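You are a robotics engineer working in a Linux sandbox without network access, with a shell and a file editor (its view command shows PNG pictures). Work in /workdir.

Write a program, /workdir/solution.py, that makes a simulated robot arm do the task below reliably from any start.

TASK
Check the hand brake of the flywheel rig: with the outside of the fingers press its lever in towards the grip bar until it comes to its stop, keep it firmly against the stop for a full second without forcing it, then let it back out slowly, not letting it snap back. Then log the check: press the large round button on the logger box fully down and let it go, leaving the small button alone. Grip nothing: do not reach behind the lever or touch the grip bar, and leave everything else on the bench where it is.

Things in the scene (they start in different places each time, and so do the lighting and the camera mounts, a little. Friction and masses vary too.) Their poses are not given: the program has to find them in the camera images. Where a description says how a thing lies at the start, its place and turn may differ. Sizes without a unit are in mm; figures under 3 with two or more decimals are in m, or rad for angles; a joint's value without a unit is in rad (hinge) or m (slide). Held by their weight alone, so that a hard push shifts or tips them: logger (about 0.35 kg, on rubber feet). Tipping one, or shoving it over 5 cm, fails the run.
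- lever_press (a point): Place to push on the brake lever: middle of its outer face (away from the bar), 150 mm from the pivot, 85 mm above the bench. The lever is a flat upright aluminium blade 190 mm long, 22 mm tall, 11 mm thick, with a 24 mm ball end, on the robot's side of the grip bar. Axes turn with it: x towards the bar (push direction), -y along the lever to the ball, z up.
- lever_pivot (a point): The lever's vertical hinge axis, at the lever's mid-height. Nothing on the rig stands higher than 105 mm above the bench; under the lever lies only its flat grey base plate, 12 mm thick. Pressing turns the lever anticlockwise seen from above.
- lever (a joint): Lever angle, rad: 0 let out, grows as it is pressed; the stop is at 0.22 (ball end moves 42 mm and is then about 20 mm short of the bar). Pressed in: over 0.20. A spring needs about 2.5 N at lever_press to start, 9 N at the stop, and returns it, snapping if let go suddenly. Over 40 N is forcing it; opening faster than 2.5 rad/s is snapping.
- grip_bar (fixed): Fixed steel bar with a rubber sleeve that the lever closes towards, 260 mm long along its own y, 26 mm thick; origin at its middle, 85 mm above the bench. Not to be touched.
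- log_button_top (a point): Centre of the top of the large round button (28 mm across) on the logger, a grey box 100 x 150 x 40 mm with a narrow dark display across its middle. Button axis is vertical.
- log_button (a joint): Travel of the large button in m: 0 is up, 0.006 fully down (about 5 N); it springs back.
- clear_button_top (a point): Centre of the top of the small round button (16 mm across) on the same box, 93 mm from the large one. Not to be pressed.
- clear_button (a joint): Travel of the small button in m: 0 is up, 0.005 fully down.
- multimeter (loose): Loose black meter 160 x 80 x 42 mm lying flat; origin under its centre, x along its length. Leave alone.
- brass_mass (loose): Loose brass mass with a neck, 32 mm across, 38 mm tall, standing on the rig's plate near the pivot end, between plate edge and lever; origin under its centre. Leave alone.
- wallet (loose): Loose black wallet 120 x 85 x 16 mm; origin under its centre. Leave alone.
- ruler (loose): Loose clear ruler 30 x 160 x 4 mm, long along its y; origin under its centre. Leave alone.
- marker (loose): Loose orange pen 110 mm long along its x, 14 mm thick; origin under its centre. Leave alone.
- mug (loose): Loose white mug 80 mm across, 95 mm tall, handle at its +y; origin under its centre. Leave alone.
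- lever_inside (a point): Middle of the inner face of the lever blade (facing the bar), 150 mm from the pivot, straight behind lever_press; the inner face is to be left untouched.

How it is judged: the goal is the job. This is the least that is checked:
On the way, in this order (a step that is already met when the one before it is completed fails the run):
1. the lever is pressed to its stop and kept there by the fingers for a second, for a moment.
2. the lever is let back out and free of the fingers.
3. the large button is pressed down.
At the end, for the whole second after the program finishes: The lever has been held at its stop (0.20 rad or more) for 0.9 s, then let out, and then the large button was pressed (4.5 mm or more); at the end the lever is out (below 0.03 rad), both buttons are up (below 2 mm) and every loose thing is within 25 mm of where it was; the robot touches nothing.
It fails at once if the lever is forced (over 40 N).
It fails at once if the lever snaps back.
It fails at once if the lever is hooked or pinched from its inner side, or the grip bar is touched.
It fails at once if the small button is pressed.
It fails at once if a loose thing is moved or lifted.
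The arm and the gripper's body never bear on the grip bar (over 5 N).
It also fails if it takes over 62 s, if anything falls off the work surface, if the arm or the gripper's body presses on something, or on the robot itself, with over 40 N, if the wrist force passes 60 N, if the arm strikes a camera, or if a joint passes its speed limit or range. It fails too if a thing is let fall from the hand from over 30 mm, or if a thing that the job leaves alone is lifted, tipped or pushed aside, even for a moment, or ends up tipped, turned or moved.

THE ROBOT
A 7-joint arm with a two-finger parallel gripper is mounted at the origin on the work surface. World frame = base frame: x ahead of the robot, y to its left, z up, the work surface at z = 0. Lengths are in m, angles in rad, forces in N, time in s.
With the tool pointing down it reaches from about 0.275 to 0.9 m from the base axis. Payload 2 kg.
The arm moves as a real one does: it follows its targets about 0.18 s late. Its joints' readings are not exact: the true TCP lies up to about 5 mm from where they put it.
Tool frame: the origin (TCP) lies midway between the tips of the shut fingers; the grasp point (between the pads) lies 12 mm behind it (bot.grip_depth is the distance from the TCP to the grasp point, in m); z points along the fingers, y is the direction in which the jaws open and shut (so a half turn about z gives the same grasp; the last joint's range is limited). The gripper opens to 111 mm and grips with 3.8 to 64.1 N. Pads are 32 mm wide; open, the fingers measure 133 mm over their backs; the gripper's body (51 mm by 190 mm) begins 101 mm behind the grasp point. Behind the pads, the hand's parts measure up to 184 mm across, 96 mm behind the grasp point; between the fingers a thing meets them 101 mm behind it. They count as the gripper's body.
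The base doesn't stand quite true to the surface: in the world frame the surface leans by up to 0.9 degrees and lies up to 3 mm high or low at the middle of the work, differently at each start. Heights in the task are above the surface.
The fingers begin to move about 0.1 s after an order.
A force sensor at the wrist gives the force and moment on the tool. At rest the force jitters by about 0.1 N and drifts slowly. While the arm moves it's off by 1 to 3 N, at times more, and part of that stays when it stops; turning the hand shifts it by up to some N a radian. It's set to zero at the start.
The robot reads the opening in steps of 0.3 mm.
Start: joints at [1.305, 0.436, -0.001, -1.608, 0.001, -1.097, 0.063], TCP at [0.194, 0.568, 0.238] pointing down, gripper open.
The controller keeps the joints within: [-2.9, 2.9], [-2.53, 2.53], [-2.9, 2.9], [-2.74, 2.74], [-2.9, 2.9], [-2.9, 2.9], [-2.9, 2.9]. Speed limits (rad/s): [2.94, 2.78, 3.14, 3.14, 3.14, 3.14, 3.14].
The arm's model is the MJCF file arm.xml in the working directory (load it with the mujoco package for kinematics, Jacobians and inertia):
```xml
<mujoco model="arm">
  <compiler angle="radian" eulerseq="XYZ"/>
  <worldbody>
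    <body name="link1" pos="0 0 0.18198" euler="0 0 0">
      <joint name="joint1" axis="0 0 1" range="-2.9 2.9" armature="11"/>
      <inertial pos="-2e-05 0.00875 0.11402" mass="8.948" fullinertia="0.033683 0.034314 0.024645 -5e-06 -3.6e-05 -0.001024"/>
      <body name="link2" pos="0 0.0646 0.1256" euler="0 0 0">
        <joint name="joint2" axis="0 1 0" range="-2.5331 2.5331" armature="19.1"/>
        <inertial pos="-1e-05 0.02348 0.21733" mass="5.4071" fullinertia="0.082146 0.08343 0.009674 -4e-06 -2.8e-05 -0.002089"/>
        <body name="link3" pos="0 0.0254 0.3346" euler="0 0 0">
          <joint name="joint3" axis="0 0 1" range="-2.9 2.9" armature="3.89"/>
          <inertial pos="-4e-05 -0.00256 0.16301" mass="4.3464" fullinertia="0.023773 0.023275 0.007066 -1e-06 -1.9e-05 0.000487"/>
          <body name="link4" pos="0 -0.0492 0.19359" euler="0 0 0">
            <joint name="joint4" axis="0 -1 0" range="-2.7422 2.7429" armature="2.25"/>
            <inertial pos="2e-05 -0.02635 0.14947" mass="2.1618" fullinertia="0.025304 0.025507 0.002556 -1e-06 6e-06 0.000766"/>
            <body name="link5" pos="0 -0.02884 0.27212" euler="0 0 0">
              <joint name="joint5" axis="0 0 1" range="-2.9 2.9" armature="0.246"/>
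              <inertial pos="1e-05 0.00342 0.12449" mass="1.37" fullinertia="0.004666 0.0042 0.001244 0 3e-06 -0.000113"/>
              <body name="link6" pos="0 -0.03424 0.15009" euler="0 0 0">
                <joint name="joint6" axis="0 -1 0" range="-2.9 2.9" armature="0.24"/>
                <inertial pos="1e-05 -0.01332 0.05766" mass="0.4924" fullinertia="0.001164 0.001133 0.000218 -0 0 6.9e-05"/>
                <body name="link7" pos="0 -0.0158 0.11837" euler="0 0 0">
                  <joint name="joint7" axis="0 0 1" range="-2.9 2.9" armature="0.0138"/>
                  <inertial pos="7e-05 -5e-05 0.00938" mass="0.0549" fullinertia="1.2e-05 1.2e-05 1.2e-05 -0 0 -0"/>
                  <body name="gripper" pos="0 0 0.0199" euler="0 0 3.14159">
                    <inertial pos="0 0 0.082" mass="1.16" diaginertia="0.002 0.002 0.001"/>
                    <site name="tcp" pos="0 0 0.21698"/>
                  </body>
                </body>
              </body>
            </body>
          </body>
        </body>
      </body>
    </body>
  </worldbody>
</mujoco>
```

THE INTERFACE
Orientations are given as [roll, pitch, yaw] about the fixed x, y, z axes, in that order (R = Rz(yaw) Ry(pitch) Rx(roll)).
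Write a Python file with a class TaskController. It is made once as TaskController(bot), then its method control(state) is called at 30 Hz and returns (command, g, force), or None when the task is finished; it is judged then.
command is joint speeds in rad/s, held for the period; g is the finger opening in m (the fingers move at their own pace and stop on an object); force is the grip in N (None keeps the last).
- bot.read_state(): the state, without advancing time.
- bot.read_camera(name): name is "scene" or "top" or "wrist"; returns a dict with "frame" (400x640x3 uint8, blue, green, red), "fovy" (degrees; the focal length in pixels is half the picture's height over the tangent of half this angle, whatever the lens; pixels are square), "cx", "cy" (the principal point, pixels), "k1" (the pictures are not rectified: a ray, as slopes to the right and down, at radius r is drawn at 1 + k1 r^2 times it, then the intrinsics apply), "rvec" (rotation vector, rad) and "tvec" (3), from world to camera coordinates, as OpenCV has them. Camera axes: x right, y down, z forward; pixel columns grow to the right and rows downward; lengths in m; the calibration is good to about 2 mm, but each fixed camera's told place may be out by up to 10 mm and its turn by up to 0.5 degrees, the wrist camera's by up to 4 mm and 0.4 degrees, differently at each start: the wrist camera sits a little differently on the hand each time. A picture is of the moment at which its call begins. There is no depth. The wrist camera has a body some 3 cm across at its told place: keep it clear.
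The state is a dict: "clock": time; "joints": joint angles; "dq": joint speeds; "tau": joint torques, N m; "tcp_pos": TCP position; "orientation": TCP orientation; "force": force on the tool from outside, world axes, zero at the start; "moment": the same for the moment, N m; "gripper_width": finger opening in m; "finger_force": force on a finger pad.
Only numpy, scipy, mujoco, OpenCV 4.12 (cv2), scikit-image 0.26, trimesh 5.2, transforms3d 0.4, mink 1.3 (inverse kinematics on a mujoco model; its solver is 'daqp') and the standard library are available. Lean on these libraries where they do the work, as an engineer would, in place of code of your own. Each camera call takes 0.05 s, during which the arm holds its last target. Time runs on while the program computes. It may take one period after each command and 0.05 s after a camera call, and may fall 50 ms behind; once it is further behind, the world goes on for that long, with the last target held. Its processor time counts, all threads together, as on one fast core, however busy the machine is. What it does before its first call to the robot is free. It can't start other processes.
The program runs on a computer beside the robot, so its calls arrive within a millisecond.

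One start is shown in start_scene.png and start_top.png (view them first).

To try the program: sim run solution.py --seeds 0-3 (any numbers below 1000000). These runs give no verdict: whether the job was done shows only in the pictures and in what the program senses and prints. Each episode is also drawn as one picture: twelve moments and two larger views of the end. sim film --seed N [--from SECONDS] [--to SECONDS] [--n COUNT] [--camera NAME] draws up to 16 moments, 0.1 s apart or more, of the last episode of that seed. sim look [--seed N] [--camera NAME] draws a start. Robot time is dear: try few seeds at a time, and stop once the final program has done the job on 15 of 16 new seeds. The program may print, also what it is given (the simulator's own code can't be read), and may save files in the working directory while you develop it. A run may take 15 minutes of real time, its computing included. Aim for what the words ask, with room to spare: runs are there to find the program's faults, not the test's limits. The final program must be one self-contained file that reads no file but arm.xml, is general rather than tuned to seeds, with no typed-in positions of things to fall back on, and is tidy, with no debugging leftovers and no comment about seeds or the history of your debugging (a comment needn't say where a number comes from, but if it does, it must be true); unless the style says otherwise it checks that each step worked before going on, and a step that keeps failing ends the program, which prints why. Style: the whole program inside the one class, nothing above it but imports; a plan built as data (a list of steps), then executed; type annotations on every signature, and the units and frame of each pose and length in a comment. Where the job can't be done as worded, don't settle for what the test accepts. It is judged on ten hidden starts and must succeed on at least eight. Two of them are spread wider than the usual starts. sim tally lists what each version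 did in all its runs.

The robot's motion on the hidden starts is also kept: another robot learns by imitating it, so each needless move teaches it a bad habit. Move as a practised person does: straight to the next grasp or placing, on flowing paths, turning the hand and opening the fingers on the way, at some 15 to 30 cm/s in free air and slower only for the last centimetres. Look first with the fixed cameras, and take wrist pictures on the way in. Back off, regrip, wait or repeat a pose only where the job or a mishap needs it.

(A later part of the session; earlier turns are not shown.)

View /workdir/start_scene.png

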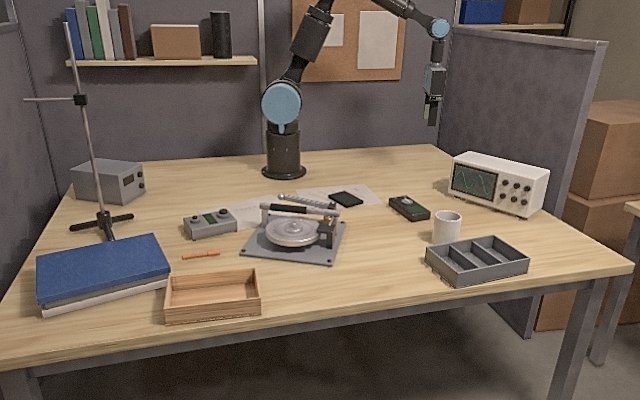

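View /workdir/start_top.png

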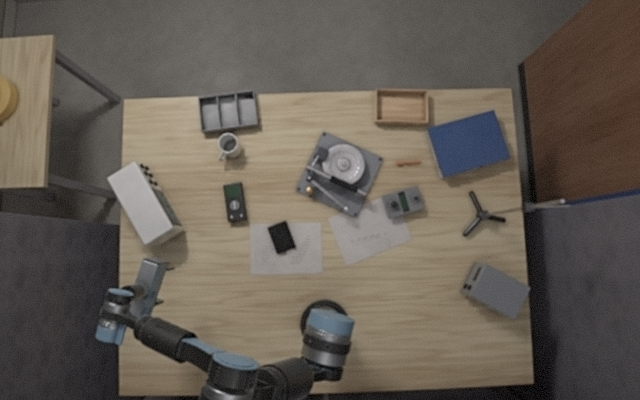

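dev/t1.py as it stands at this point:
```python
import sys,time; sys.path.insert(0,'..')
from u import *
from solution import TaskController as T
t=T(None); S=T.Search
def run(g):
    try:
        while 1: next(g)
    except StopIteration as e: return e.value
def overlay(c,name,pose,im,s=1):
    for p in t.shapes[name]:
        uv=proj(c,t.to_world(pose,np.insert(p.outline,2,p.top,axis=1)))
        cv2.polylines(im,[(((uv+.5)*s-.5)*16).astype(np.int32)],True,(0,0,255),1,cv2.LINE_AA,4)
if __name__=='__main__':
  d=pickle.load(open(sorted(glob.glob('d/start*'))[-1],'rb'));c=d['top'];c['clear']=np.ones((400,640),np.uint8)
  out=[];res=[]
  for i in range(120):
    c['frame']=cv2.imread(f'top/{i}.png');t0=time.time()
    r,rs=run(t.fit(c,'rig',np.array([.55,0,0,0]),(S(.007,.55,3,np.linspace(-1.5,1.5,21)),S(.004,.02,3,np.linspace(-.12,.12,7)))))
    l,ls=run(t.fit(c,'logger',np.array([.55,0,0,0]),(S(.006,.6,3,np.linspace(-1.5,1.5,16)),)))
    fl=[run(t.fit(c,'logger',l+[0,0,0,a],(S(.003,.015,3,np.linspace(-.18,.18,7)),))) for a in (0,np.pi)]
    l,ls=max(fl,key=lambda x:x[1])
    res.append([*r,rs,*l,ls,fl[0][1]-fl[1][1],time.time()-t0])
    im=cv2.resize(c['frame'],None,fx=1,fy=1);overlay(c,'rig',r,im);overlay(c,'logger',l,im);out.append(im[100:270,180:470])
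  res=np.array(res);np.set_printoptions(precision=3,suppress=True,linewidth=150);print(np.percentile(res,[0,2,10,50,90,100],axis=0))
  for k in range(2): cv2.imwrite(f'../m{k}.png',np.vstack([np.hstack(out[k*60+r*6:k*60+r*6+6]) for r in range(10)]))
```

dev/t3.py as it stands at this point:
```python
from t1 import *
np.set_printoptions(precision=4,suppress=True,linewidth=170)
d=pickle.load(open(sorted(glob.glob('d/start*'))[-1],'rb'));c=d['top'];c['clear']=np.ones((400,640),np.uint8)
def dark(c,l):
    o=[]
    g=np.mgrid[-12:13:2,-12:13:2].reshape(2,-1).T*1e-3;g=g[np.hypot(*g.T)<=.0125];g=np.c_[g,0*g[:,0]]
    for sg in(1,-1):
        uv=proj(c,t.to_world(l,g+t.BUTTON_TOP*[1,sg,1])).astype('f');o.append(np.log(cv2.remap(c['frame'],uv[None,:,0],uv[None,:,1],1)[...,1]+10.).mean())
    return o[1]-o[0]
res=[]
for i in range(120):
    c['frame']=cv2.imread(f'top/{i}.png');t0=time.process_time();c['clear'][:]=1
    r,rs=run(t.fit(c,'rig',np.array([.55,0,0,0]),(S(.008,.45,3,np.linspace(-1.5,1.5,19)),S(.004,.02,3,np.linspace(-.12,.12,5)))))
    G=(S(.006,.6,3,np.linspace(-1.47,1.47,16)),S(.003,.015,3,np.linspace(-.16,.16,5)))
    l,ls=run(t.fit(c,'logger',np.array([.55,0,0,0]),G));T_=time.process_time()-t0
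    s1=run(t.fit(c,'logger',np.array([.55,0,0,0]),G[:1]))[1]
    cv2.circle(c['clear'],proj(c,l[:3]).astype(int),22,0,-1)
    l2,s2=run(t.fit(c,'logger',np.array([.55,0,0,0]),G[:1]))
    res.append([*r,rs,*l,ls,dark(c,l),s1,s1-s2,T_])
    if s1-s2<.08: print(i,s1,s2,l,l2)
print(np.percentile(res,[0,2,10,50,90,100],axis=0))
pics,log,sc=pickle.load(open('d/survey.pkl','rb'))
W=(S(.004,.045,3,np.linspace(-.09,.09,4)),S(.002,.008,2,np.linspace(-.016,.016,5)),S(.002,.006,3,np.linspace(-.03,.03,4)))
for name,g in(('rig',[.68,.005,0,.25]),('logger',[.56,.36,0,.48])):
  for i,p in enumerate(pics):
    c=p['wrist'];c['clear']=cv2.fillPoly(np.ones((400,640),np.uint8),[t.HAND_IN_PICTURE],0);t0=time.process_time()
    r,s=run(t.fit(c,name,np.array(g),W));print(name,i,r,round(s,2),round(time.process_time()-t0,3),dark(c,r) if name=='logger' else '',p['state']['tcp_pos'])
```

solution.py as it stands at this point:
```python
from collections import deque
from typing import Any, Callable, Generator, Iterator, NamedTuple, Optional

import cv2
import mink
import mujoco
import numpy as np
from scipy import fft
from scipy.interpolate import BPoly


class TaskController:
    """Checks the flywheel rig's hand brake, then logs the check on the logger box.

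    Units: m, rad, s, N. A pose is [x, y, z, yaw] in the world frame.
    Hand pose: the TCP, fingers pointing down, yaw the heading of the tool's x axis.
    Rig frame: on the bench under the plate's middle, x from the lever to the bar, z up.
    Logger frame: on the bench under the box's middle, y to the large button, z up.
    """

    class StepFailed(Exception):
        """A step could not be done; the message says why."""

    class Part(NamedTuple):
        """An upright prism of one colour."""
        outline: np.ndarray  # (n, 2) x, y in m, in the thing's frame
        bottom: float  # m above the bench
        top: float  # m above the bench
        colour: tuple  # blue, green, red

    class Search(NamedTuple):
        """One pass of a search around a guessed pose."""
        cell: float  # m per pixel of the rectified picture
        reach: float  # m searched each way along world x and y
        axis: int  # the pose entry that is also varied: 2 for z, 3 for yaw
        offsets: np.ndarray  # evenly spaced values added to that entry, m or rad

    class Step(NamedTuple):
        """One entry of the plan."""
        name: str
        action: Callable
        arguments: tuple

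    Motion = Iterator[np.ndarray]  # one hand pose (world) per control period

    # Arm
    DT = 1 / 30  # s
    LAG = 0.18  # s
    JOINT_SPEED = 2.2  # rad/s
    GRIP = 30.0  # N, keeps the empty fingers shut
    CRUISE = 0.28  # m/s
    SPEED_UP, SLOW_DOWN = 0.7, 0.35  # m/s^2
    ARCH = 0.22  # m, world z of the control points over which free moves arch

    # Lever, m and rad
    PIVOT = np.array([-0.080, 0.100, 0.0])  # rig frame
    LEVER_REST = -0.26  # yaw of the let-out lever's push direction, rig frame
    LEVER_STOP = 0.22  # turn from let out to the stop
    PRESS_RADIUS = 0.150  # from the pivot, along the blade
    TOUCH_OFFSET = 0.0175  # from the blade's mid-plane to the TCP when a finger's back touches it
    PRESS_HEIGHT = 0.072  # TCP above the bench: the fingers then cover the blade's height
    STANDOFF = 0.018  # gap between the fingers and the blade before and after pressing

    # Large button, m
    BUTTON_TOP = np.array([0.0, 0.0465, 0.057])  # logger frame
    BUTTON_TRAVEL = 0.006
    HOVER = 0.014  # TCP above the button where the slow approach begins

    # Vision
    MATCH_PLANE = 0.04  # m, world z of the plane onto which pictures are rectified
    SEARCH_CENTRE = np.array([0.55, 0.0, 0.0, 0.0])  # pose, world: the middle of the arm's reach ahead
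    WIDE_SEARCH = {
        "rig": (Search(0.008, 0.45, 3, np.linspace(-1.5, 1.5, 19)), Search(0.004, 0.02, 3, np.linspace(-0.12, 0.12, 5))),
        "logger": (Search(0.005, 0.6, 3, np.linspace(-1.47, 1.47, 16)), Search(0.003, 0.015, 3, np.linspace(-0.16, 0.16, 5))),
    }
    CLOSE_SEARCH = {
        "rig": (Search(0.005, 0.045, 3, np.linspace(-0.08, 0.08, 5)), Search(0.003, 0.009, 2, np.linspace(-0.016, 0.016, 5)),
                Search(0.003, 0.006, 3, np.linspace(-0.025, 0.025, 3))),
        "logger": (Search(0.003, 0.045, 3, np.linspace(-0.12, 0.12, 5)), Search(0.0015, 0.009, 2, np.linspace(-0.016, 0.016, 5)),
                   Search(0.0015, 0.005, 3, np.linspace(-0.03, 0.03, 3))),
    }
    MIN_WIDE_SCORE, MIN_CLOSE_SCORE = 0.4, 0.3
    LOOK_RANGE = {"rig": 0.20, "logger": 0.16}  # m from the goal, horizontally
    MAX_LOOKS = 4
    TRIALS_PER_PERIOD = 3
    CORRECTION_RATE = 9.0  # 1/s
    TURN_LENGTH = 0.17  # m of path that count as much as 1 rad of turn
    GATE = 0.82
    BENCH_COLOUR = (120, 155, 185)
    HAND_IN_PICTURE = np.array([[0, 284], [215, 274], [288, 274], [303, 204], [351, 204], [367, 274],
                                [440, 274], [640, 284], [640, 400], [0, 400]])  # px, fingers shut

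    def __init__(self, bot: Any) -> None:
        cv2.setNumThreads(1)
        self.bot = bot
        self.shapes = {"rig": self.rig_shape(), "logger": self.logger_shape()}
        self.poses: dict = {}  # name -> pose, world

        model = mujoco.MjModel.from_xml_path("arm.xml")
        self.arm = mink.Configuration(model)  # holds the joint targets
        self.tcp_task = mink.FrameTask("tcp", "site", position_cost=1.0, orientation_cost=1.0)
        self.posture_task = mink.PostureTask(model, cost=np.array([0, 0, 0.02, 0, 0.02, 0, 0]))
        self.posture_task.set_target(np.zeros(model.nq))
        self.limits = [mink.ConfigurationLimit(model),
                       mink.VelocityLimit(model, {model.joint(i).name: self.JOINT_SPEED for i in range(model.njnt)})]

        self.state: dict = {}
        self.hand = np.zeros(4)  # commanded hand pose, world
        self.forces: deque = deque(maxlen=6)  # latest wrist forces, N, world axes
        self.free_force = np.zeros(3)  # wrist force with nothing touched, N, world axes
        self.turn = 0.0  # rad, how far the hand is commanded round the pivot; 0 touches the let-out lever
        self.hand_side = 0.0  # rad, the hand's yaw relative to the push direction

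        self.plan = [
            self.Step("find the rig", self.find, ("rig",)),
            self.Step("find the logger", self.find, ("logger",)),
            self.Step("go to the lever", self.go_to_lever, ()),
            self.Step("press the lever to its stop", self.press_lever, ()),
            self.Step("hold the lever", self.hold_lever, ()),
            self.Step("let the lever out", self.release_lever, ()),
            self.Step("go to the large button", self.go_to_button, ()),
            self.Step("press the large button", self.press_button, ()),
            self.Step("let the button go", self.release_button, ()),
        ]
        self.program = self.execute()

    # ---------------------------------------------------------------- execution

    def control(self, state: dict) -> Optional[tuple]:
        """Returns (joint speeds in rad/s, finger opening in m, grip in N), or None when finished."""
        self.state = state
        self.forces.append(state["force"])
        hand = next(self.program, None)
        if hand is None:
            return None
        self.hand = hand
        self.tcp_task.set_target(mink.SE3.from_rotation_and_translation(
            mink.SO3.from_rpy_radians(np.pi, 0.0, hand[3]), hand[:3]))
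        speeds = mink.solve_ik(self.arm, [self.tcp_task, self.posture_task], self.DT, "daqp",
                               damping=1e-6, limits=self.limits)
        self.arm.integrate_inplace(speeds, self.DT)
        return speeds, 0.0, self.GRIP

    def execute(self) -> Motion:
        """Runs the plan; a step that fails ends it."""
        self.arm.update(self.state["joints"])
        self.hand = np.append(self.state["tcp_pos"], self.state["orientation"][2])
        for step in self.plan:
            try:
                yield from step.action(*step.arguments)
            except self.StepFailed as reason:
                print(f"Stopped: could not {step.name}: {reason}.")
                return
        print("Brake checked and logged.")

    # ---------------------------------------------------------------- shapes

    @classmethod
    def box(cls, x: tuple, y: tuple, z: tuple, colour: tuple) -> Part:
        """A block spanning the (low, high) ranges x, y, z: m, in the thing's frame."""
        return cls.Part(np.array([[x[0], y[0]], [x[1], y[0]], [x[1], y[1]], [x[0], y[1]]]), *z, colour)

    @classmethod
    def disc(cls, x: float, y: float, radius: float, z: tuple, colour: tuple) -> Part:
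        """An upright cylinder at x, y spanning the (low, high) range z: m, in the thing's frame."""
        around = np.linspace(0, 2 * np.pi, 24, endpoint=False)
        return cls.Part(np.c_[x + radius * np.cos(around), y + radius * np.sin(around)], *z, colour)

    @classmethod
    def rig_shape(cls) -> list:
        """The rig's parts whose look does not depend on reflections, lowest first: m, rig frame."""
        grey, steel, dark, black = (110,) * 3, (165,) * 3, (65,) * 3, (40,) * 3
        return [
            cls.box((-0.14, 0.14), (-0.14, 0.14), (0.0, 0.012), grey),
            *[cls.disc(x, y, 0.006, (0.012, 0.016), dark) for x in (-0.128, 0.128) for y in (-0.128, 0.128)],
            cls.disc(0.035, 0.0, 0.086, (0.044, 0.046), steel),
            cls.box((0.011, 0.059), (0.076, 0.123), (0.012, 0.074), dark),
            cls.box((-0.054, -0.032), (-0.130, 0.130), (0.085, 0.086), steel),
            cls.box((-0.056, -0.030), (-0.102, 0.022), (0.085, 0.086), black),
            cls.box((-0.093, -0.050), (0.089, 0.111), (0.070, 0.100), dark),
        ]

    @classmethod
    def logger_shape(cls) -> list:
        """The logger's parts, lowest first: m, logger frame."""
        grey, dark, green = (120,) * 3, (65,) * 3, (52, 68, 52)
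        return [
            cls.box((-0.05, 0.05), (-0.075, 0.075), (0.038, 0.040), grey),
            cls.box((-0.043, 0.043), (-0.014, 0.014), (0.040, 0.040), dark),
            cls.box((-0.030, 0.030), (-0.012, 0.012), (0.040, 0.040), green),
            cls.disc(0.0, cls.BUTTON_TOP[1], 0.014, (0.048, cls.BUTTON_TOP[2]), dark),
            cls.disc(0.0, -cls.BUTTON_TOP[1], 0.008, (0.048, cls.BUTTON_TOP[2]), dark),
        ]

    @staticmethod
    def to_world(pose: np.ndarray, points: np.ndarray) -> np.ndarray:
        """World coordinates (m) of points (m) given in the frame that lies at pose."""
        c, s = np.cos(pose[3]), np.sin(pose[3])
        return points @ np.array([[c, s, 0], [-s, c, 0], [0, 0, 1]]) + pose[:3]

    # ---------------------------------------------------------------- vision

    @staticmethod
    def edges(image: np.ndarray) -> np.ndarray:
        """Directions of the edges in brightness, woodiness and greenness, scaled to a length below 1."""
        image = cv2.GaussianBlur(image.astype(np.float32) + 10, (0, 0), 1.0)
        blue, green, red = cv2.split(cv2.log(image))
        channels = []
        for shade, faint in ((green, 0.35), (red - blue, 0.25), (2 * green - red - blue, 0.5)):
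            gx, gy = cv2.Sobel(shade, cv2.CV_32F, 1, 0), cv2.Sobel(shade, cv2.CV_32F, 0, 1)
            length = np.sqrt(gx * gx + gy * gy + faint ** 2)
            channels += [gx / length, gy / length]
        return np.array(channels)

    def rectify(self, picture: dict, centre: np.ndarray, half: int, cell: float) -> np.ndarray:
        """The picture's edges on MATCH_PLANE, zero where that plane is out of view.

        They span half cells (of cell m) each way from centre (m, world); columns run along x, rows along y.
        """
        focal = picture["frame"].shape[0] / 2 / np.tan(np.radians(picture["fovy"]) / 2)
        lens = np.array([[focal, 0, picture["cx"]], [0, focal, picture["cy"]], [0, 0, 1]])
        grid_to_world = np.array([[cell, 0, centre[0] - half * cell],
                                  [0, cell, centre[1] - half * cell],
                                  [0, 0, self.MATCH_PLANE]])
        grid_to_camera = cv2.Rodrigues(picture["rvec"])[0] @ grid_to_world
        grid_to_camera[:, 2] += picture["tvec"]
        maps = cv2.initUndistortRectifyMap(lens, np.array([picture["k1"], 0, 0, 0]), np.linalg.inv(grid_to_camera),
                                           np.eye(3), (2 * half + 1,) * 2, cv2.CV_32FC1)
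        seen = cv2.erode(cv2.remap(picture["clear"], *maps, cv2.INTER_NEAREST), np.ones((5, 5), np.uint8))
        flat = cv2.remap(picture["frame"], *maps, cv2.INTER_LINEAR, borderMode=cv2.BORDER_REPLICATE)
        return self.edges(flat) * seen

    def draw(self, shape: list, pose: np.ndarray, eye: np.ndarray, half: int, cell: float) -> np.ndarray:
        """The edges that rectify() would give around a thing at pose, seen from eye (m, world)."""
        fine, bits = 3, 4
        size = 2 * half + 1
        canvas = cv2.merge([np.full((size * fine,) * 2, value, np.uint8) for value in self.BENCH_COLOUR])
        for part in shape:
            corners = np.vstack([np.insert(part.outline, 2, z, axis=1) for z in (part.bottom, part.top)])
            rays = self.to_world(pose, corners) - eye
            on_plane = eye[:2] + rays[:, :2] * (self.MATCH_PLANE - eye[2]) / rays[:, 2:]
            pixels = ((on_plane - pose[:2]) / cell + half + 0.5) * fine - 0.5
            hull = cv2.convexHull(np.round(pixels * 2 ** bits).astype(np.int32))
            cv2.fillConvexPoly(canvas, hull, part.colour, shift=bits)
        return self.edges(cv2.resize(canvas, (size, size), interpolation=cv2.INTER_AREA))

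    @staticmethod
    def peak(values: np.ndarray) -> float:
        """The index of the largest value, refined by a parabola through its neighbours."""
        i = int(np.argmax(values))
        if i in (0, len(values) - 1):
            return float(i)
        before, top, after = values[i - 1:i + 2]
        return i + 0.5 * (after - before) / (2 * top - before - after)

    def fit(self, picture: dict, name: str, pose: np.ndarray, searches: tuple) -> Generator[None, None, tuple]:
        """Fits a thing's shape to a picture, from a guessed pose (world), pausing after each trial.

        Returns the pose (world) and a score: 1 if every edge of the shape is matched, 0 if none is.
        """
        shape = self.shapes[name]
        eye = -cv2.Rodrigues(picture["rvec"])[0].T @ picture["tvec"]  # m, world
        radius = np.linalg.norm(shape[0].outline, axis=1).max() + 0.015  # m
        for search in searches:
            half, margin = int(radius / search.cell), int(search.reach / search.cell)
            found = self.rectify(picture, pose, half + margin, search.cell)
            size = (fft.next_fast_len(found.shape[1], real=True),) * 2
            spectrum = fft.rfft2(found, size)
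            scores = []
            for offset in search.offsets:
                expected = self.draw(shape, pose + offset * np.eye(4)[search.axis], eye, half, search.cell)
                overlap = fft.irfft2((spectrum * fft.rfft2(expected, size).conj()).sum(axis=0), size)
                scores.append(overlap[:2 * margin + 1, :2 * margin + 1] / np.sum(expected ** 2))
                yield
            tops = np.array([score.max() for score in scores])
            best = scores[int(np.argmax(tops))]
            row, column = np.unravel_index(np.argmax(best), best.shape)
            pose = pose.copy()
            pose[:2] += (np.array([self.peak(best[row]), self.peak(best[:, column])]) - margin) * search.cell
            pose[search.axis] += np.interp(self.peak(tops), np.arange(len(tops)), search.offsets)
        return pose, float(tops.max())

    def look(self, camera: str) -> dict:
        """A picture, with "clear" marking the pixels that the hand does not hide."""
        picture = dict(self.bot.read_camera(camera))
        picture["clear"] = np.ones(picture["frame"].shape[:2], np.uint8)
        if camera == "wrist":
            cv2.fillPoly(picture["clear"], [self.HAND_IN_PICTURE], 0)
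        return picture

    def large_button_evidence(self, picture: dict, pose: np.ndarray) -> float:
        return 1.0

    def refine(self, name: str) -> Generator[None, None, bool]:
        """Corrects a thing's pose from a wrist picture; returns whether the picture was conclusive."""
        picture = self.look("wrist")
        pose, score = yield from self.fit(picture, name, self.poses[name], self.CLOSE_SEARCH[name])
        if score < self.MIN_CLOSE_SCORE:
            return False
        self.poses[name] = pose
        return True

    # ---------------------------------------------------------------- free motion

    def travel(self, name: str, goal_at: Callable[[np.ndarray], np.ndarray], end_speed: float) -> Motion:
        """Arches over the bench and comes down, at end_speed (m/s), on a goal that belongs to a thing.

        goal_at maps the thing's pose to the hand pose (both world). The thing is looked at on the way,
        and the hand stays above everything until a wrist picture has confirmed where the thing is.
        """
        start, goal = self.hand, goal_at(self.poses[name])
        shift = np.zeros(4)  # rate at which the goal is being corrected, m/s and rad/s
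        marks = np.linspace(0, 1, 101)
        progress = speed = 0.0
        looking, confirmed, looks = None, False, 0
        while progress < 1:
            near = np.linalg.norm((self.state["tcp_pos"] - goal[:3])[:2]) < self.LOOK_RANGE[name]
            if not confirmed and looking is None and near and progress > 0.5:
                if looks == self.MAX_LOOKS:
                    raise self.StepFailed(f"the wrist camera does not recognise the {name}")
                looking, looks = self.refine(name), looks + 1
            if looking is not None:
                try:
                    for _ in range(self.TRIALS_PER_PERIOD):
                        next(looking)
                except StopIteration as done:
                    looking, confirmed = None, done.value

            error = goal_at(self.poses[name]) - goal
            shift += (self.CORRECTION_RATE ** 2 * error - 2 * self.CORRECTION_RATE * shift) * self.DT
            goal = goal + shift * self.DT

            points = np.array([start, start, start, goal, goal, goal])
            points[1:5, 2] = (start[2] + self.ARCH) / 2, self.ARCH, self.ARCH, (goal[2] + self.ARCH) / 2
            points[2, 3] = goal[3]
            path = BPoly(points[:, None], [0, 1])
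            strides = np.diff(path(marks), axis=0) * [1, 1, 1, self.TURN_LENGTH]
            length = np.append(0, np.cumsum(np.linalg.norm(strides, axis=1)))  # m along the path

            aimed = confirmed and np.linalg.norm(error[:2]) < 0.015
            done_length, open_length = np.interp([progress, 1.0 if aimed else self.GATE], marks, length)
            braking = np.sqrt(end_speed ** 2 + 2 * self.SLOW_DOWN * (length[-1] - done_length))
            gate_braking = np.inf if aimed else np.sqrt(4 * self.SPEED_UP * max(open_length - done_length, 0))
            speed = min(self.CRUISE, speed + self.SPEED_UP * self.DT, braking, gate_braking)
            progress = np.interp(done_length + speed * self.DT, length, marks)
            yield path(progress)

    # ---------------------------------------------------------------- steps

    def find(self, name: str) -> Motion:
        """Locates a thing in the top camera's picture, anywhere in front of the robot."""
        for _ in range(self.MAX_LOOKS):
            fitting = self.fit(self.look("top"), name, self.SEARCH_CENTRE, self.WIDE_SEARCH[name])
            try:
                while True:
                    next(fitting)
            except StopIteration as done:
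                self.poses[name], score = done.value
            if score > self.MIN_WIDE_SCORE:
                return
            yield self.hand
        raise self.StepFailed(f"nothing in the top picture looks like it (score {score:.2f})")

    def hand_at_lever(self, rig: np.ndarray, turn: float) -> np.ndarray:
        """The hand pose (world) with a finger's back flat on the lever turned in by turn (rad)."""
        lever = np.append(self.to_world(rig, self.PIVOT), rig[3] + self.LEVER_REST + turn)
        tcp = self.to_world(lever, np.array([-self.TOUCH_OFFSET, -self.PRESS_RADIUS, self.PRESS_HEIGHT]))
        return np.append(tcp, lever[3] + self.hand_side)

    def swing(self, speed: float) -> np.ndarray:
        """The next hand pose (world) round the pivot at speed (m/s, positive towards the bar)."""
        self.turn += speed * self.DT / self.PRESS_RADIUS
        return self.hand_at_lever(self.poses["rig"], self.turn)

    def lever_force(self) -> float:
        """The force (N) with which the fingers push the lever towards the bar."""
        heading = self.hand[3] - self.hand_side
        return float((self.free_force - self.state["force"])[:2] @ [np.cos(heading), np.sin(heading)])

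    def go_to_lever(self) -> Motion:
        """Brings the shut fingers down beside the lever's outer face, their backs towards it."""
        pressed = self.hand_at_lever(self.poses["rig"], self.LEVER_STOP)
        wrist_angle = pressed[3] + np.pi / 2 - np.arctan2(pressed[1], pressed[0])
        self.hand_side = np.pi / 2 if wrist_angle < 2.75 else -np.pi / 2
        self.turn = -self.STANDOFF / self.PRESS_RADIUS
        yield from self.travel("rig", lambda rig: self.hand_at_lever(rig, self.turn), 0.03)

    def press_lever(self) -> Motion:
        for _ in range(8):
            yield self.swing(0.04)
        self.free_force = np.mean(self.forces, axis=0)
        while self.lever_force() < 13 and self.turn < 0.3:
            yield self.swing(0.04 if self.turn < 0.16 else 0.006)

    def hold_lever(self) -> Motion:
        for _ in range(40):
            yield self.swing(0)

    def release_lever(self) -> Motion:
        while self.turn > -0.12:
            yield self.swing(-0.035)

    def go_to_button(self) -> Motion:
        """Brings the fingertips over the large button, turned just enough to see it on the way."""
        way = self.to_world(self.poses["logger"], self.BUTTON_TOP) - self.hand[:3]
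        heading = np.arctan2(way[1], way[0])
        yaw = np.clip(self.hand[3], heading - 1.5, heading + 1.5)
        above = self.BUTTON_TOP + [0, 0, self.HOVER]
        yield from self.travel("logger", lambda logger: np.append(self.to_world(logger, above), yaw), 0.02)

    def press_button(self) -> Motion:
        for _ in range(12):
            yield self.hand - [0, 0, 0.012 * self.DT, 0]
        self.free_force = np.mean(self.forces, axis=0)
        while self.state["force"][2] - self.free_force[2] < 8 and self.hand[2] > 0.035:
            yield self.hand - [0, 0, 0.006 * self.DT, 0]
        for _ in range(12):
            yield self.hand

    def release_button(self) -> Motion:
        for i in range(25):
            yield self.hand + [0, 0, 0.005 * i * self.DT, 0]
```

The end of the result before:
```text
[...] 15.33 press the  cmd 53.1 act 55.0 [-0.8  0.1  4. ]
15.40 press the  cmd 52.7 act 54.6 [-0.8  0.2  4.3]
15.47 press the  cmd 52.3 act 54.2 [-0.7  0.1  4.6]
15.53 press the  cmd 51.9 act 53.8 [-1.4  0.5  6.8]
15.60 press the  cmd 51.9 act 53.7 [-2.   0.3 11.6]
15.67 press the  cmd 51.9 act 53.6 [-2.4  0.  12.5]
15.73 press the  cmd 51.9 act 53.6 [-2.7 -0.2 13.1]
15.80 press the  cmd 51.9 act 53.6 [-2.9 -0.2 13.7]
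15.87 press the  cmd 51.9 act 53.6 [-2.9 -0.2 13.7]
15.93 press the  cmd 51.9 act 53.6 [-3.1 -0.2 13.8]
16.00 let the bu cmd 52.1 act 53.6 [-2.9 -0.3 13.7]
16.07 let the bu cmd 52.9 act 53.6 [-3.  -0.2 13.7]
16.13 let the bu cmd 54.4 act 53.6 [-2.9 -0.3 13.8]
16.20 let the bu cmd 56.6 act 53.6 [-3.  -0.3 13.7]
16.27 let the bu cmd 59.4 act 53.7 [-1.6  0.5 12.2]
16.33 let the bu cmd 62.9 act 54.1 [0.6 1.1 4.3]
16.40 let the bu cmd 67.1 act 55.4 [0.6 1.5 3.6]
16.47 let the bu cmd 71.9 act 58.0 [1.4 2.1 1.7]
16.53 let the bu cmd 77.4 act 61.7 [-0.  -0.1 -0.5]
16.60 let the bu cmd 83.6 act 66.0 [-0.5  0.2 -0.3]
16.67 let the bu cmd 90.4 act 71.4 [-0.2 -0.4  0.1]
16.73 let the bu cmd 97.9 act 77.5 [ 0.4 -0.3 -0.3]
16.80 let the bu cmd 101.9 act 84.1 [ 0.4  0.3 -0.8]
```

```bash
cd /workdir; cat > solution.py <<'E'
from collections import deque
from typing import Any, Callable, Generator, Iterator, NamedTuple, Optional

import cv2
import mink
import mujoco
import numpy as np
from scipy import fft
from scipy.interpolate import BPoly


class TaskController:
    """Checks the flywheel rig's hand brake, then logs the check on the logger box.

    The rig and the logger are found by fitting their shapes to the top picture, and again to a
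    wrist picture taken on the way in. Lever and button are pressed by feel, with the fingers shut.

    Units: m, rad, s, N. A pose is [x, y, z, yaw] in the world frame.
    Hand pose: the TCP, fingers pointing down, yaw the heading of the tool's x axis.
    Rig frame: on the bench under the plate's middle, x from the lever to the bar, z up.
    Logger frame: on the bench under the box's middle, y towards the large button, z up.
    """

    Motion = Iterator[np.ndarray]  # one hand pose (world) per control period

    class StepFailed(Exception):
        """A step could not be done; the message says why."""

    class Step(NamedTuple):
        """One entry of the plan."""
        name: str
        action: Callable  # gives the step's Motion
        back_off: Optional[Callable] = None  # gives the Motion that frees the hand after a failure
        rewind: Optional[int] = None  # how many steps back a new attempt starts; None: no new attempt

    class Part(NamedTuple):
        """An upright prism of one colour."""
        outline: np.ndarray  # (n, 2) x, y in m, in the thing's frame
        bottom: float  # m above the bench
        top: float  # m above the bench
        colour: tuple  # blue, green, red

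    class Search(NamedTuple):
        """One pass of a search around a guessed pose."""
        cell: float  # m per pixel of the rectified picture
        reach: float  # m searched each way along world x and y
        axis: int  # the pose entry that is also varied: Z or YAW
        span: float  # m or rad searched each way along that entry
        trials: int  # values tried over that span

    Z, YAW = 2, 3  # entries of a pose
    ATTEMPTS = 2

    # Arm
    DT = 1 / 30  # s
    JOINT_SPEED = 2.2  # rad/s
    WRIST_RANGE = 2.75  # rad, the most that the hand's yaw may differ from its bearing from the base
    GRIP = 30.0  # N, keeps the empty fingers shut

    # Free motion
    CRUISE = 0.28  # m/s
    SPEED_UP, SLOW_DOWN = 0.7, 0.35  # m/s^2
    TURN_LENGTH = 0.17  # m of path that count as much as 1 rad of turn
    ARCH = 0.22  # m, world z of the control points that free moves arch towards
    GATE = 0.82  # path parameter up to which the fingers are still above everything
    CORRECTION_RATE = 9.0  # 1/s, how briskly a path bends to a corrected goal
    BUMP_FORCE = 20.0  # N

    # Lever
    PIVOT = np.array([-0.080, 0.100, 0.0])  # m, rig frame, on the bench
    LEVER_REST = -0.26  # rad, yaw of the let-out lever's push direction, rig frame
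    PRESS_RADIUS = 0.150  # m from the pivot, along the blade
    STROKE = 0.22 * PRESS_RADIUS  # m of arc from let out to the stop
    TOUCH_OFFSET = 0.0155  # m from the blade's mid-plane to the TCP when a finger's back touches it
    PRESS_HEIGHT = 0.072  # m, TCP above the bench: the fingers then cover the blade's height
    STANDOFF = 0.018  # m of arc between fingers and blade before and after pressing
    STOP_FORCE, HOLD_FORCE, LEVER_FORCE_LIMIT = 11.5, 15.0, 32.0  # N
    HOLD_TIME = 1.25  # s

    # Buttons
    BUTTON_TOP = np.array([0.0, 0.0465, 0.058])  # m, logger frame; the small one lies at -y
    LARGE_RADIUS, SMALL_RADIUS = 0.014, 0.008  # m
    HOVER = 0.012  # m above the button, where the slow approach begins
    TOUCH_FORCE, DOWN_FORCE = 1.5, 7.5  # N

    # Vision
    MATCH_PLANE = 0.04  # m, world z of the plane onto which pictures are rectified
    SEARCH_CENTRE = np.array([0.55, 0.0, 0.0, 0.0])  # pose, world: the middle of the arm's reach ahead
    WIDE_SEARCH = {
        "rig": (Search(0.008, 0.45, YAW, 1.5, 19), Search(0.004, 0.02, YAW, 0.12, 5)),
        "logger": (Search(0.005, 0.6, YAW, 1.47, 16), Search(0.003, 0.015, YAW, 0.16, 5)),
    }
    CLOSE_SEARCH = {
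        "rig": (Search(0.005, 0.045, YAW, 0.08, 5), Search(0.003, 0.009, Z, 0.016, 5),
                Search(0.003, 0.006, YAW, 0.025, 3)),
        "logger": (Search(0.003, 0.045, YAW, 0.12, 5), Search(0.0015, 0.009, Z, 0.016, 5),
                   Search(0.0015, 0.005, YAW, 0.03, 3)),
    }
    MIN_WIDE_SCORE, MIN_CLOSE_SCORE, MIN_BUTTON_EVIDENCE = 0.4, 0.3, 0.2
    LOOK_RANGE = {"rig": 0.20, "logger": 0.16}  # m from the goal, horizontally, for the wrist picture
    MAX_LOOKS = 5
    TRIALS_PER_PERIOD = 3
    BENCH_COLOUR = (120, 155, 185)  # blue, green, red
    HAND_IN_PICTURE = np.array([[0, 284], [215, 274], [288, 274], [303, 204], [351, 204], [367, 274],
                                [440, 274], [640, 284], [640, 400], [0, 400]])  # px, wrist camera

    def __init__(self, bot: Any) -> None:
        cv2.setNumThreads(1)
        self.bot = bot
        self.shapes = {"rig": self.rig_shape(), "logger": self.logger_shape()}
        self.poses: dict = {}  # name -> pose, world

        model = mujoco.MjModel.from_xml_path("arm.xml")
        self.arm = mink.Configuration(model)  # holds the joint targets
        self.tcp_task = mink.FrameTask("tcp", "site", position_cost=1.0, orientation_cost=1.0)
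        self.posture_task = mink.PostureTask(model, cost=np.array([0, 0, 0.02, 0, 0.02, 0, 0]))
        self.posture_task.set_target(np.zeros(model.nq))
        speed_limits = {model.joint(i).name: self.JOINT_SPEED for i in range(model.njnt)}
        self.limits = [mink.ConfigurationLimit(model), mink.VelocityLimit(model, speed_limits)]

        self.state: dict = {}
        self.hand = np.zeros(4)  # commanded hand pose, world
        self.forces: deque = deque(maxlen=8)  # latest wrist forces, N, world axes
        self.free_force = np.zeros(3)  # wrist force with nothing touched, N, world axes
        self.stroke = 0.0  # m of arc commanded round the pivot; 0 touches the let-out lever
        self.hand_side = 0.0  # rad, the hand's yaw relative to the lever's push direction

        self.plan = [
            self.Step("find the rig", lambda: self.find("rig")),
            self.Step("find the logger", lambda: self.find("logger")),
            self.Step("go to the lever", self.go_to_lever, self.lift),
            self.Step("press the lever to its stop", self.press_lever, self.ease_off_lever, rewind=1),
            self.Step("hold the lever at its stop", self.hold_lever, self.ease_off_lever, rewind=2),
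            self.Step("let the lever out", self.release_lever),
            self.Step("go to the large button", self.go_to_button, self.lift),
            self.Step("press the large button", self.press_button, self.lift, rewind=1),
            self.Step("let the button go", self.release_button),
        ]
        self.program = self.execute()

    # ---------------------------------------------------------------- execution

    def control(self, state: dict) -> Optional[tuple]:
        """Returns (joint speeds in rad/s, finger opening in m, grip in N), or None when finished."""
        self.state = state
        self.forces.append(state["force"])
        hand = next(self.program, None)
        if hand is None:
            return None
        self.hand = hand
        self.tcp_task.set_target(mink.SE3.from_rotation_and_translation(
            mink.SO3.from_rpy_radians(np.pi, 0.0, hand[self.YAW]), hand[:3]))
        speeds = mink.solve_ik(self.arm, [self.tcp_task, self.posture_task], self.DT, "daqp",
                               damping=1e-6, limits=self.limits)
        self.arm.integrate_inplace(speeds, self.DT)
        return speeds, 0.0, self.GRIP

    def execute(self) -> Motion:
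        """Runs the plan; a step that keeps failing ends it."""
        self.arm.update(self.state["joints"])
        self.hand = np.append(self.state["tcp_pos"], self.state["orientation"][2])
        failures = [0] * len(self.plan)
        index = 0
        while index < len(self.plan):
            step = self.plan[index]
            try:
                yield from step.action()
                index += 1
            except self.StepFailed as reason:
                print(f"Could not {step.name}: {reason}.")
                failures[index] += 1
                if step.back_off is not None:
                    yield from step.back_off()
                if step.rewind is None or failures[index] == self.ATTEMPTS:
                    print("Giving up.")
                    return
                index -= step.rewind
        print("Brake checked and logged.")

    # ---------------------------------------------------------------- steps

    def find(self, name: str) -> Motion:
        """Locates a thing in the top camera's picture, anywhere in front of the robot."""
        for _ in range(self.MAX_LOOKS):
            fitting = self.fit(self.look("top"), name, self.SEARCH_CENTRE, self.WIDE_SEARCH[name])
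            self.poses[name], score = self.advance(fitting, np.inf)
            if score > self.MIN_WIDE_SCORE:
                return
            yield self.hand
        raise self.StepFailed(f"nothing in the top picture looks like it (score {score:.2f})")

    def go_to_lever(self) -> Motion:
        """Brings the shut fingers down beside the lever's outer face, one finger's back towards it."""
        self.hand_side = np.pi / 2
        pressed = self.hand_at_lever(self.poses["rig"], self.STROKE)
        if pressed[self.YAW] - np.arctan2(pressed[1], pressed[0]) > self.WRIST_RANGE:
            self.hand_side = -np.pi / 2
        self.stroke = -self.STANDOFF
        yield from self.travel("rig", lambda rig: self.hand_at_lever(rig, self.stroke), end_speed=0.03)

    def press_lever(self) -> Motion:
        """Follows the lever round its pivot, slowing near the stop, until the stop is felt."""
        while self.stroke < -0.004:
            yield self.swing(0.04)
        self.free_force = np.mean(self.forces, axis=0)  # the arm lags, so it has not touched yet
        while self.lever_force() < self.STOP_FORCE:
            if self.stroke > self.STROKE + 0.018:
                raise self.StepFailed("no stop was felt")
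            yield self.swing(np.interp(self.stroke - self.STROKE, [-0.008, 0.0], [0.04, 0.009]))
        shortfall = self.STROKE - self.measured_stroke()  # m
        if shortfall > 0.012:
            raise self.StepFailed(f"it stuck {shortfall * 1000:.0f} mm short of its stop")

    def hold_lever(self) -> Motion:
        """Keeps HOLD_FORCE on the lever until it has stood still against its stop for HOLD_TIME."""
        began = since = self.state["clock"]
        place = self.measured_stroke()  # m
        while self.state["clock"] - since < self.HOLD_TIME:
            force, stroke = self.lever_force(), self.measured_stroke()
            if force < self.STOP_FORCE or abs(stroke - place) > 0.0015:
                since, place = self.state["clock"], stroke
            if since - began > 3.0 or stroke > self.STROKE + 0.015:
                raise self.StepFailed("it does not stay against a firm stop")
            yield self.swing(0.0004 * (self.HOLD_FORCE - force))

    def release_lever(self) -> Motion:
        """Lets the lever out and checks that it no longer bears on the fingers."""
        yield from self.ease_off_lever()
        if np.linalg.norm(np.mean(list(self.forces)[-3:], axis=0) - self.free_force) > 5.0:
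            raise self.StepFailed("something still bears on the fingers")

    def go_to_button(self) -> Motion:
        """Brings the fingertips over the large button, turned just enough to see it on the way."""
        way = self.to_world(self.poses["logger"], self.BUTTON_TOP) - self.hand[:3]  # m, world
        yaw = self.hand[self.YAW]
        if np.linalg.norm(way[:2]) > 0.05:
            heading = np.arctan2(way[1], way[0])
            yaw = np.clip(yaw, heading - 1.5, heading + 1.5)
        above = self.BUTTON_TOP + [0, 0, self.HOVER]  # m, logger frame
        yield from self.travel("logger", lambda logger: np.append(self.to_world(logger, above), yaw), end_speed=0.02)

    def press_button(self) -> Motion:
        """Presses down until the button is felt to give way and then to bottom out."""
        for _ in range(self.forces.maxlen):
            yield self.rise(-0.02)
        self.free_force = np.mean(self.forces, axis=0)  # the arm lags, so it has not touched yet
        lowest = self.poses["logger"][self.Z] + self.BUTTON_TOP[2] - 0.020  # m, world z
        touched_at = self.state["tcp_pos"][2]  # m, world z
        while (force := self.felt_force()[2]) < self.DOWN_FORCE:
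            if self.hand[self.Z] < lowest:
                raise self.StepFailed("nothing firm was felt under the fingers")
            if force < self.TOUCH_FORCE:
                touched_at = self.state["tcp_pos"][2]
            yield self.rise(-0.016 if force < self.TOUCH_FORCE else -0.005)
        for _ in range(4):
            yield self.hand
        give = touched_at - self.state["tcp_pos"][2]  # m
        if give < 0.003:
            raise self.StepFailed(f"it gave only {give * 1000:.1f} mm")

    def release_button(self) -> Motion:
        """Lifts off the button and checks that the fingers are free."""
        yield from self.lift()
        if np.linalg.norm(self.felt_force()) > 5.0:
            raise self.StepFailed("something still bears on the fingers")

    # ---------------------------------------------------------------- contact

    def felt_force(self) -> np.ndarray:
        """The contact force on the fingers: N, world axes."""
        return self.state["force"] - self.free_force

    def lever_force(self) -> float:
        """The force (N) with which the fingers push the lever towards the bar."""
        force = self.felt_force()
        if np.linalg.norm(force) > self.LEVER_FORCE_LIMIT:
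            raise self.StepFailed("the force grew too large")
        heading = self.hand[self.YAW] - self.hand_side
        return float(-force[:2] @ [np.cos(heading), np.sin(heading)])

    def hand_at_lever(self, rig: np.ndarray, stroke: float) -> np.ndarray:
        """The hand pose with a finger's back flat on the lever, pressed in by stroke (m); poses in world."""
        yaw = rig[self.YAW] + self.LEVER_REST + stroke / self.PRESS_RADIUS
        lever = np.append(self.to_world(rig, self.PIVOT), yaw)
        tcp = self.to_world(lever, np.array([-self.TOUCH_OFFSET, -self.PRESS_RADIUS, self.PRESS_HEIGHT]))
        return np.append(tcp, yaw + self.hand_side)

    def measured_stroke(self) -> float:
        """The arc (m) that the fingers have really come: the arm lags and gives under load."""
        heading = self.hand[self.YAW] - self.hand_side
        return self.stroke + float((self.state["tcp_pos"] - self.hand[:3])[:2] @ [np.cos(heading), np.sin(heading)])

    def swing(self, speed: float) -> np.ndarray:
        """The next hand pose (world) round the pivot at speed (m/s, positive towards the bar)."""
        self.stroke += speed * self.DT
        return self.hand_at_lever(self.poses["rig"], self.stroke)

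    def rise(self, speed: float) -> np.ndarray:
        """The next hand pose (world) straight up at speed (m/s, negative for down)."""
        return self.hand + [0, 0, speed * self.DT, 0]

    def ease_off_lever(self) -> Motion:
        """Backs slowly round the pivot, the lever following, until the fingers are clear of it."""
        speed = 0.0  # m/s
        while self.stroke > -self.STANDOFF:
            speed = min(speed + 0.2 * self.DT, 0.035)
            yield self.swing(-speed)

    def lift(self) -> Motion:
        """Raises the hand by 0.05 m and lets the arm come to rest."""
        start = self.hand
        for share in np.linspace(0, 1, 19)[1:]:
            yield start + [0, 0, 0.05 * share ** 2 * (3 - 2 * share), 0]
        for _ in range(5):
            yield self.hand

    # ---------------------------------------------------------------- free motion

    def travel(self, name: str, goal_at: Callable[[np.ndarray], np.ndarray], end_speed: float) -> Motion:
        """Arches over the bench and comes down, at end_speed (m/s), on a goal that belongs to a thing.

        goal_at maps the thing's pose to the hand pose (both world). The thing is looked at on the way,
        and the hand stays above everything until a wrist picture has confirmed where the thing is.
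        """
        start, goal = self.hand, goal_at(self.poses[name])
        drift = np.zeros(4)  # m/s and rad/s, world: the goal's motion towards its corrected place
        marks = np.linspace(0, 1, 201)
        progress = speed = 0.0
        looking, confirmed, looks = None, False, 0
        while progress < 1:
            if np.linalg.norm(self.felt_force()) > self.BUMP_FORCE:
                raise self.StepFailed("the hand bumped into something")

            near = np.linalg.norm((self.state["tcp_pos"] - goal[:3])[:2]) < self.LOOK_RANGE[name]
            if not confirmed and looking is None and near and progress > 0.5:
                if looks == self.MAX_LOOKS:
                    raise self.StepFailed(f"the wrist camera does not recognise the {name}")
                looking, looks = self.refine(name), looks + 1
            if looking is not None and (verdict := self.advance(looking, self.TRIALS_PER_PERIOD)) is not None:
                looking, confirmed = None, verdict

            error = goal_at(self.poses[name]) - goal
            drift += self.CORRECTION_RATE * (self.CORRECTION_RATE * error - 2 * drift) * self.DT
            goal = goal + drift * self.DT
            path = self.arch(start, goal)
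            strides = np.diff(path(marks), axis=0) * [1, 1, 1, self.TURN_LENGTH]
            lengths = np.append(0, np.cumsum(np.linalg.norm(strides, axis=1)))  # m along the path
            covered, gate = np.interp([progress, self.GATE], marks, lengths)

            braking = np.sqrt(end_speed ** 2 + 2 * self.SLOW_DOWN * (lengths[-1] - covered))
            speed = min(self.CRUISE, speed + self.SPEED_UP * self.DT, braking)
            if not confirmed or np.linalg.norm(error[:2]) > 0.02:
                speed = min(speed, np.sqrt(4 * self.SPEED_UP * max(gate - covered, 0)))
            progress = np.interp(covered + speed * self.DT, lengths, marks)
            yield path(progress)

    def arch(self, start: np.ndarray, goal: np.ndarray) -> BPoly:
        """A Bezier path between hand poses (world), vertical at both ends, that turns the hand early."""
        points = np.array([start, start, start, goal, goal, goal])
        points[[1, 4], self.Z] = (points[[1, 4], self.Z] + self.ARCH) / 2
        points[[2, 3], self.Z] = self.ARCH
        points[2, self.YAW] = goal[self.YAW]
        return BPoly(points[:, None], [0, 1])

    # ---------------------------------------------------------------- shapes

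@@SHAPES@@
    # ---------------------------------------------------------------- vision

    def look(self, camera: str) -> dict:
        """A picture, with its "lens" matrix, its "distortion" and the pixels "clear" of the hand added."""
        picture = dict(self.bot.read_camera(camera))
        focal = picture["frame"].shape[0] / 2 / np.tan(np.radians(picture["fovy"]) / 2)  # px
        picture["lens"] = np.array([[focal, 0, picture["cx"]], [0, focal, picture["cy"]], [0, 0, 1]])
        picture["distortion"] = np.array([picture["k1"], 0, 0, 0])
        picture["clear"] = np.ones(picture["frame"].shape[:2], np.uint8)
        if camera == "wrist":
            cv2.fillPoly(picture["clear"], [self.HAND_IN_PICTURE], 0)
        return picture

    @staticmethod
    def advance(work: Generator, trials: float) -> Any:
        """Runs up to so many trials of a paused computation; returns its result, or None if unfinished."""
        try:
            while trials > 0:
                next(work)
                trials -= 1
        except StopIteration as finished:
            return finished.value
        return None

    def refine(self, name: str) -> Generator[None, None, bool]:
        """Corrects a thing's pose from a wrist picture; returns whether the picture was conclusive."""
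        picture = self.look("wrist")
        pose, score = yield from self.fit(picture, name, self.poses[name], self.CLOSE_SEARCH[name])
        if score < self.MIN_CLOSE_SCORE:
            return False
        if name == "logger":
            turned = pose + [0, 0, 0, np.pi]
            evidence = self.largeness(picture, pose) - self.largeness(picture, turned)
            if abs(evidence) < self.MIN_BUTTON_EVIDENCE:
                return False
            pose = pose if evidence > 0 else turned
        self.poses[name] = pose
        return True

    def largeness(self, picture: dict, logger: np.ndarray) -> float:
        """From -1 to 1: how much more the rim at BUTTON_TOP is the large button's than the small one's.

        logger is a pose (world). Glare can make a button lighter than the box, so either contrast counts.
        """
        shade = np.log(picture["frame"][..., 1].astype(np.float32) + 10)
        shade[picture["clear"] == 0] = np.nan
        around = np.linspace(0, 2 * np.pi, 20, endpoint=False)
        spokes = np.c_[np.cos(around), np.sin(around), np.zeros_like(around)]
        shifts = np.array([[x, y, 0] for x in range(-2, 3) for y in range(-2, 3)]) * 0.001  # m, logger frame
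        radii = np.add.outer([self.LARGE_RADIUS, self.SMALL_RADIUS], [-0.0012, 0.0012])  # m, inside and outside
        points = self.BUTTON_TOP + shifts[:, None] + radii[..., None, None, None] * spokes  # m, logger frame
        pixels = cv2.projectPoints(self.to_world(logger, points).reshape(-1, 3), picture["rvec"], picture["tvec"],
                                   picture["lens"], picture["distortion"])[0]
        samples = cv2.remap(shade, pixels.astype(np.float32), None, cv2.INTER_LINEAR,
                            borderValue=np.nan).reshape(points.shape[:-1])
        contrast = np.nan_to_num(np.tanh(np.abs(samples[:, 1] - samples[:, 0]) / 0.2))
        large, small = contrast.mean(axis=2).max(axis=1)
        return float(large - small)

    def fit(self, picture: dict, name: str, pose: np.ndarray, searches: tuple) -> Generator[None, None, tuple]:
        """Fits a thing's shape to a picture, from a guessed pose (world), pausing after each trial.

        Returns the pose (world) and a score: about 1 if every edge of the shape is matched, 0 if none is.
        """
        shape = self.shapes[name]
        eye = -cv2.Rodrigues(picture["rvec"])[0].T @ picture["tvec"]  # m, world
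        radius = np.linalg.norm(shape[0].outline, axis=1).max() + 0.015  # m
        for search in searches:
            half, margin = int(radius / search.cell), round(search.reach / search.cell)  # px
            found = self.rectify(picture, pose, half + margin, search.cell)
            size = (fft.next_fast_len(found.shape[1], real=True),) * 2
            spectrum = fft.rfft2(found, size)
            offsets = np.linspace(-search.span, search.span, search.trials)
            scores = []
            for offset in offsets:
                expected = self.draw(shape, pose + offset * np.eye(4)[search.axis], eye, half, search.cell)
                overlap = fft.irfft2((spectrum * fft.rfft2(expected, size).conj()).sum(axis=0), size)
                scores.append(overlap[:2 * margin + 1, :2 * margin + 1] / np.sum(expected ** 2))
                yield
            tops = np.array([score.max() for score in scores])
            best = scores[int(np.argmax(tops))]
            row, column = np.unravel_index(np.argmax(best), best.shape)
            pose = pose.copy()
            pose[:2] += (np.array([self.peak(best[row]), self.peak(best[:, column])]) - margin) * search.cell
            pose[search.axis] += np.interp(self.peak(tops), np.arange(search.trials), offsets)
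        return pose, float(tops.max())

    def rectify(self, picture: dict, centre: np.ndarray, half: int, cell: float) -> np.ndarray:
        """The picture's edges on MATCH_PLANE, zero where that plane is out of view.

        They span half cells (of cell m) each way from centre (m, world); columns run along x, rows along y.
        """
        grid_to_world = np.array([[cell, 0, centre[0] - half * cell],
                                  [0, cell, centre[1] - half * cell],
                                  [0, 0, self.MATCH_PLANE]])
        grid_to_camera = cv2.Rodrigues(picture["rvec"])[0] @ grid_to_world
        grid_to_camera[:, 2] += picture["tvec"]
        maps = cv2.initUndistortRectifyMap(picture["lens"], picture["distortion"], np.linalg.inv(grid_to_camera),
                                           np.eye(3), (2 * half + 1,) * 2, cv2.CV_32FC1)
        seen = cv2.erode(cv2.remap(picture["clear"], *maps, cv2.INTER_NEAREST), np.ones((5, 5), np.uint8))
        flat = cv2.remap(picture["frame"], *maps, cv2.INTER_LINEAR, borderMode=cv2.BORDER_REPLICATE)
        return self.edges(flat) * seen

@@REST@@
E
python - <<'E'
old=open('/workdir/dev/logged.py').read()
s=open('/workdir/solution.py').read()
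shapes=old[old.index("    @classmethod\n    def box"):old.index("    # ---------------------------------------------------------------- vision")]
shapes=shapes.replace("cls.BUTTON_TOP[1], 0.014,","cls.BUTTON_TOP[1], cls.LARGE_RADIUS,").replace("cls.BUTTON_TOP[1], 0.008,","cls.BUTTON_TOP[1], cls.SMALL_RADIUS,")
shapes=shapes.replace("The rig's parts whose look does not depend on reflections, lowest first","The rig's most conspicuous parts, lowest first")
draw=old[old.index("    def draw"):old.index("    @staticmethod\n    def peak")]
edges=old[old.index("    @staticmethod\n    def edges"):old.index("    def rectify")]
peak=old[old.index("    @staticmethod\n    def peak"):old.index("    def fit")]
s=s.replace("@@SHAPES@@\n",shapes).replace("@@REST@@\n",(draw+edges+peak).rstrip()+"\n")
open('/workdir/solution.py','w').write(s)
E
sed -i 's/turn=s.turn/turn=s.stroke\/.15/' dev/wrap.py; sed -i 's/-.0175/-.0155/' dev/show.py
cat >> dev/wrap.py <<'E'
    def largeness(s,pic,p):
        r=super().largeness(pic,p);print('largeness',round(r,2));return r
E
cd dev; cat > t5.py <<'E'
from t1 import *
class B:
    def read_camera(s,n): return s.c
t.bot=B()
pics,log,sc=pickle.load(open('d/survey.pkl','rb'))
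for i in (0,1,2,3,4,9,10,11,12):
    t.bot.c=pics[i]['wrist'];c=t.look('wrist')
    p,s=run(t.fit(c,'logger',np.array([.57,.35,0,.5]),t.CLOSE_SEARCH['logger']));t0=time.process_time()
    print(i,p.round(4),round(s,2),t.largeness(c,p),t.largeness(c,p+[0,0,0,np.pi]),time.process_time()-t0)
E
python t5.py
```

```text
Traceback (most recent call last):
  File "/workdir/dev/t5.py", line 1, in <module>
    from t1 import *
  File "/workdir/dev/t1.py", line 4, in <module>
    t=T(None); S=T.Search
  File "/workdir/dev/../solution.py", line 113, in __init__
    model = mujoco.MjModel.from_xml_path("arm.xml")
ValueError: ParseXML: Error opening file 'arm.xml'
```

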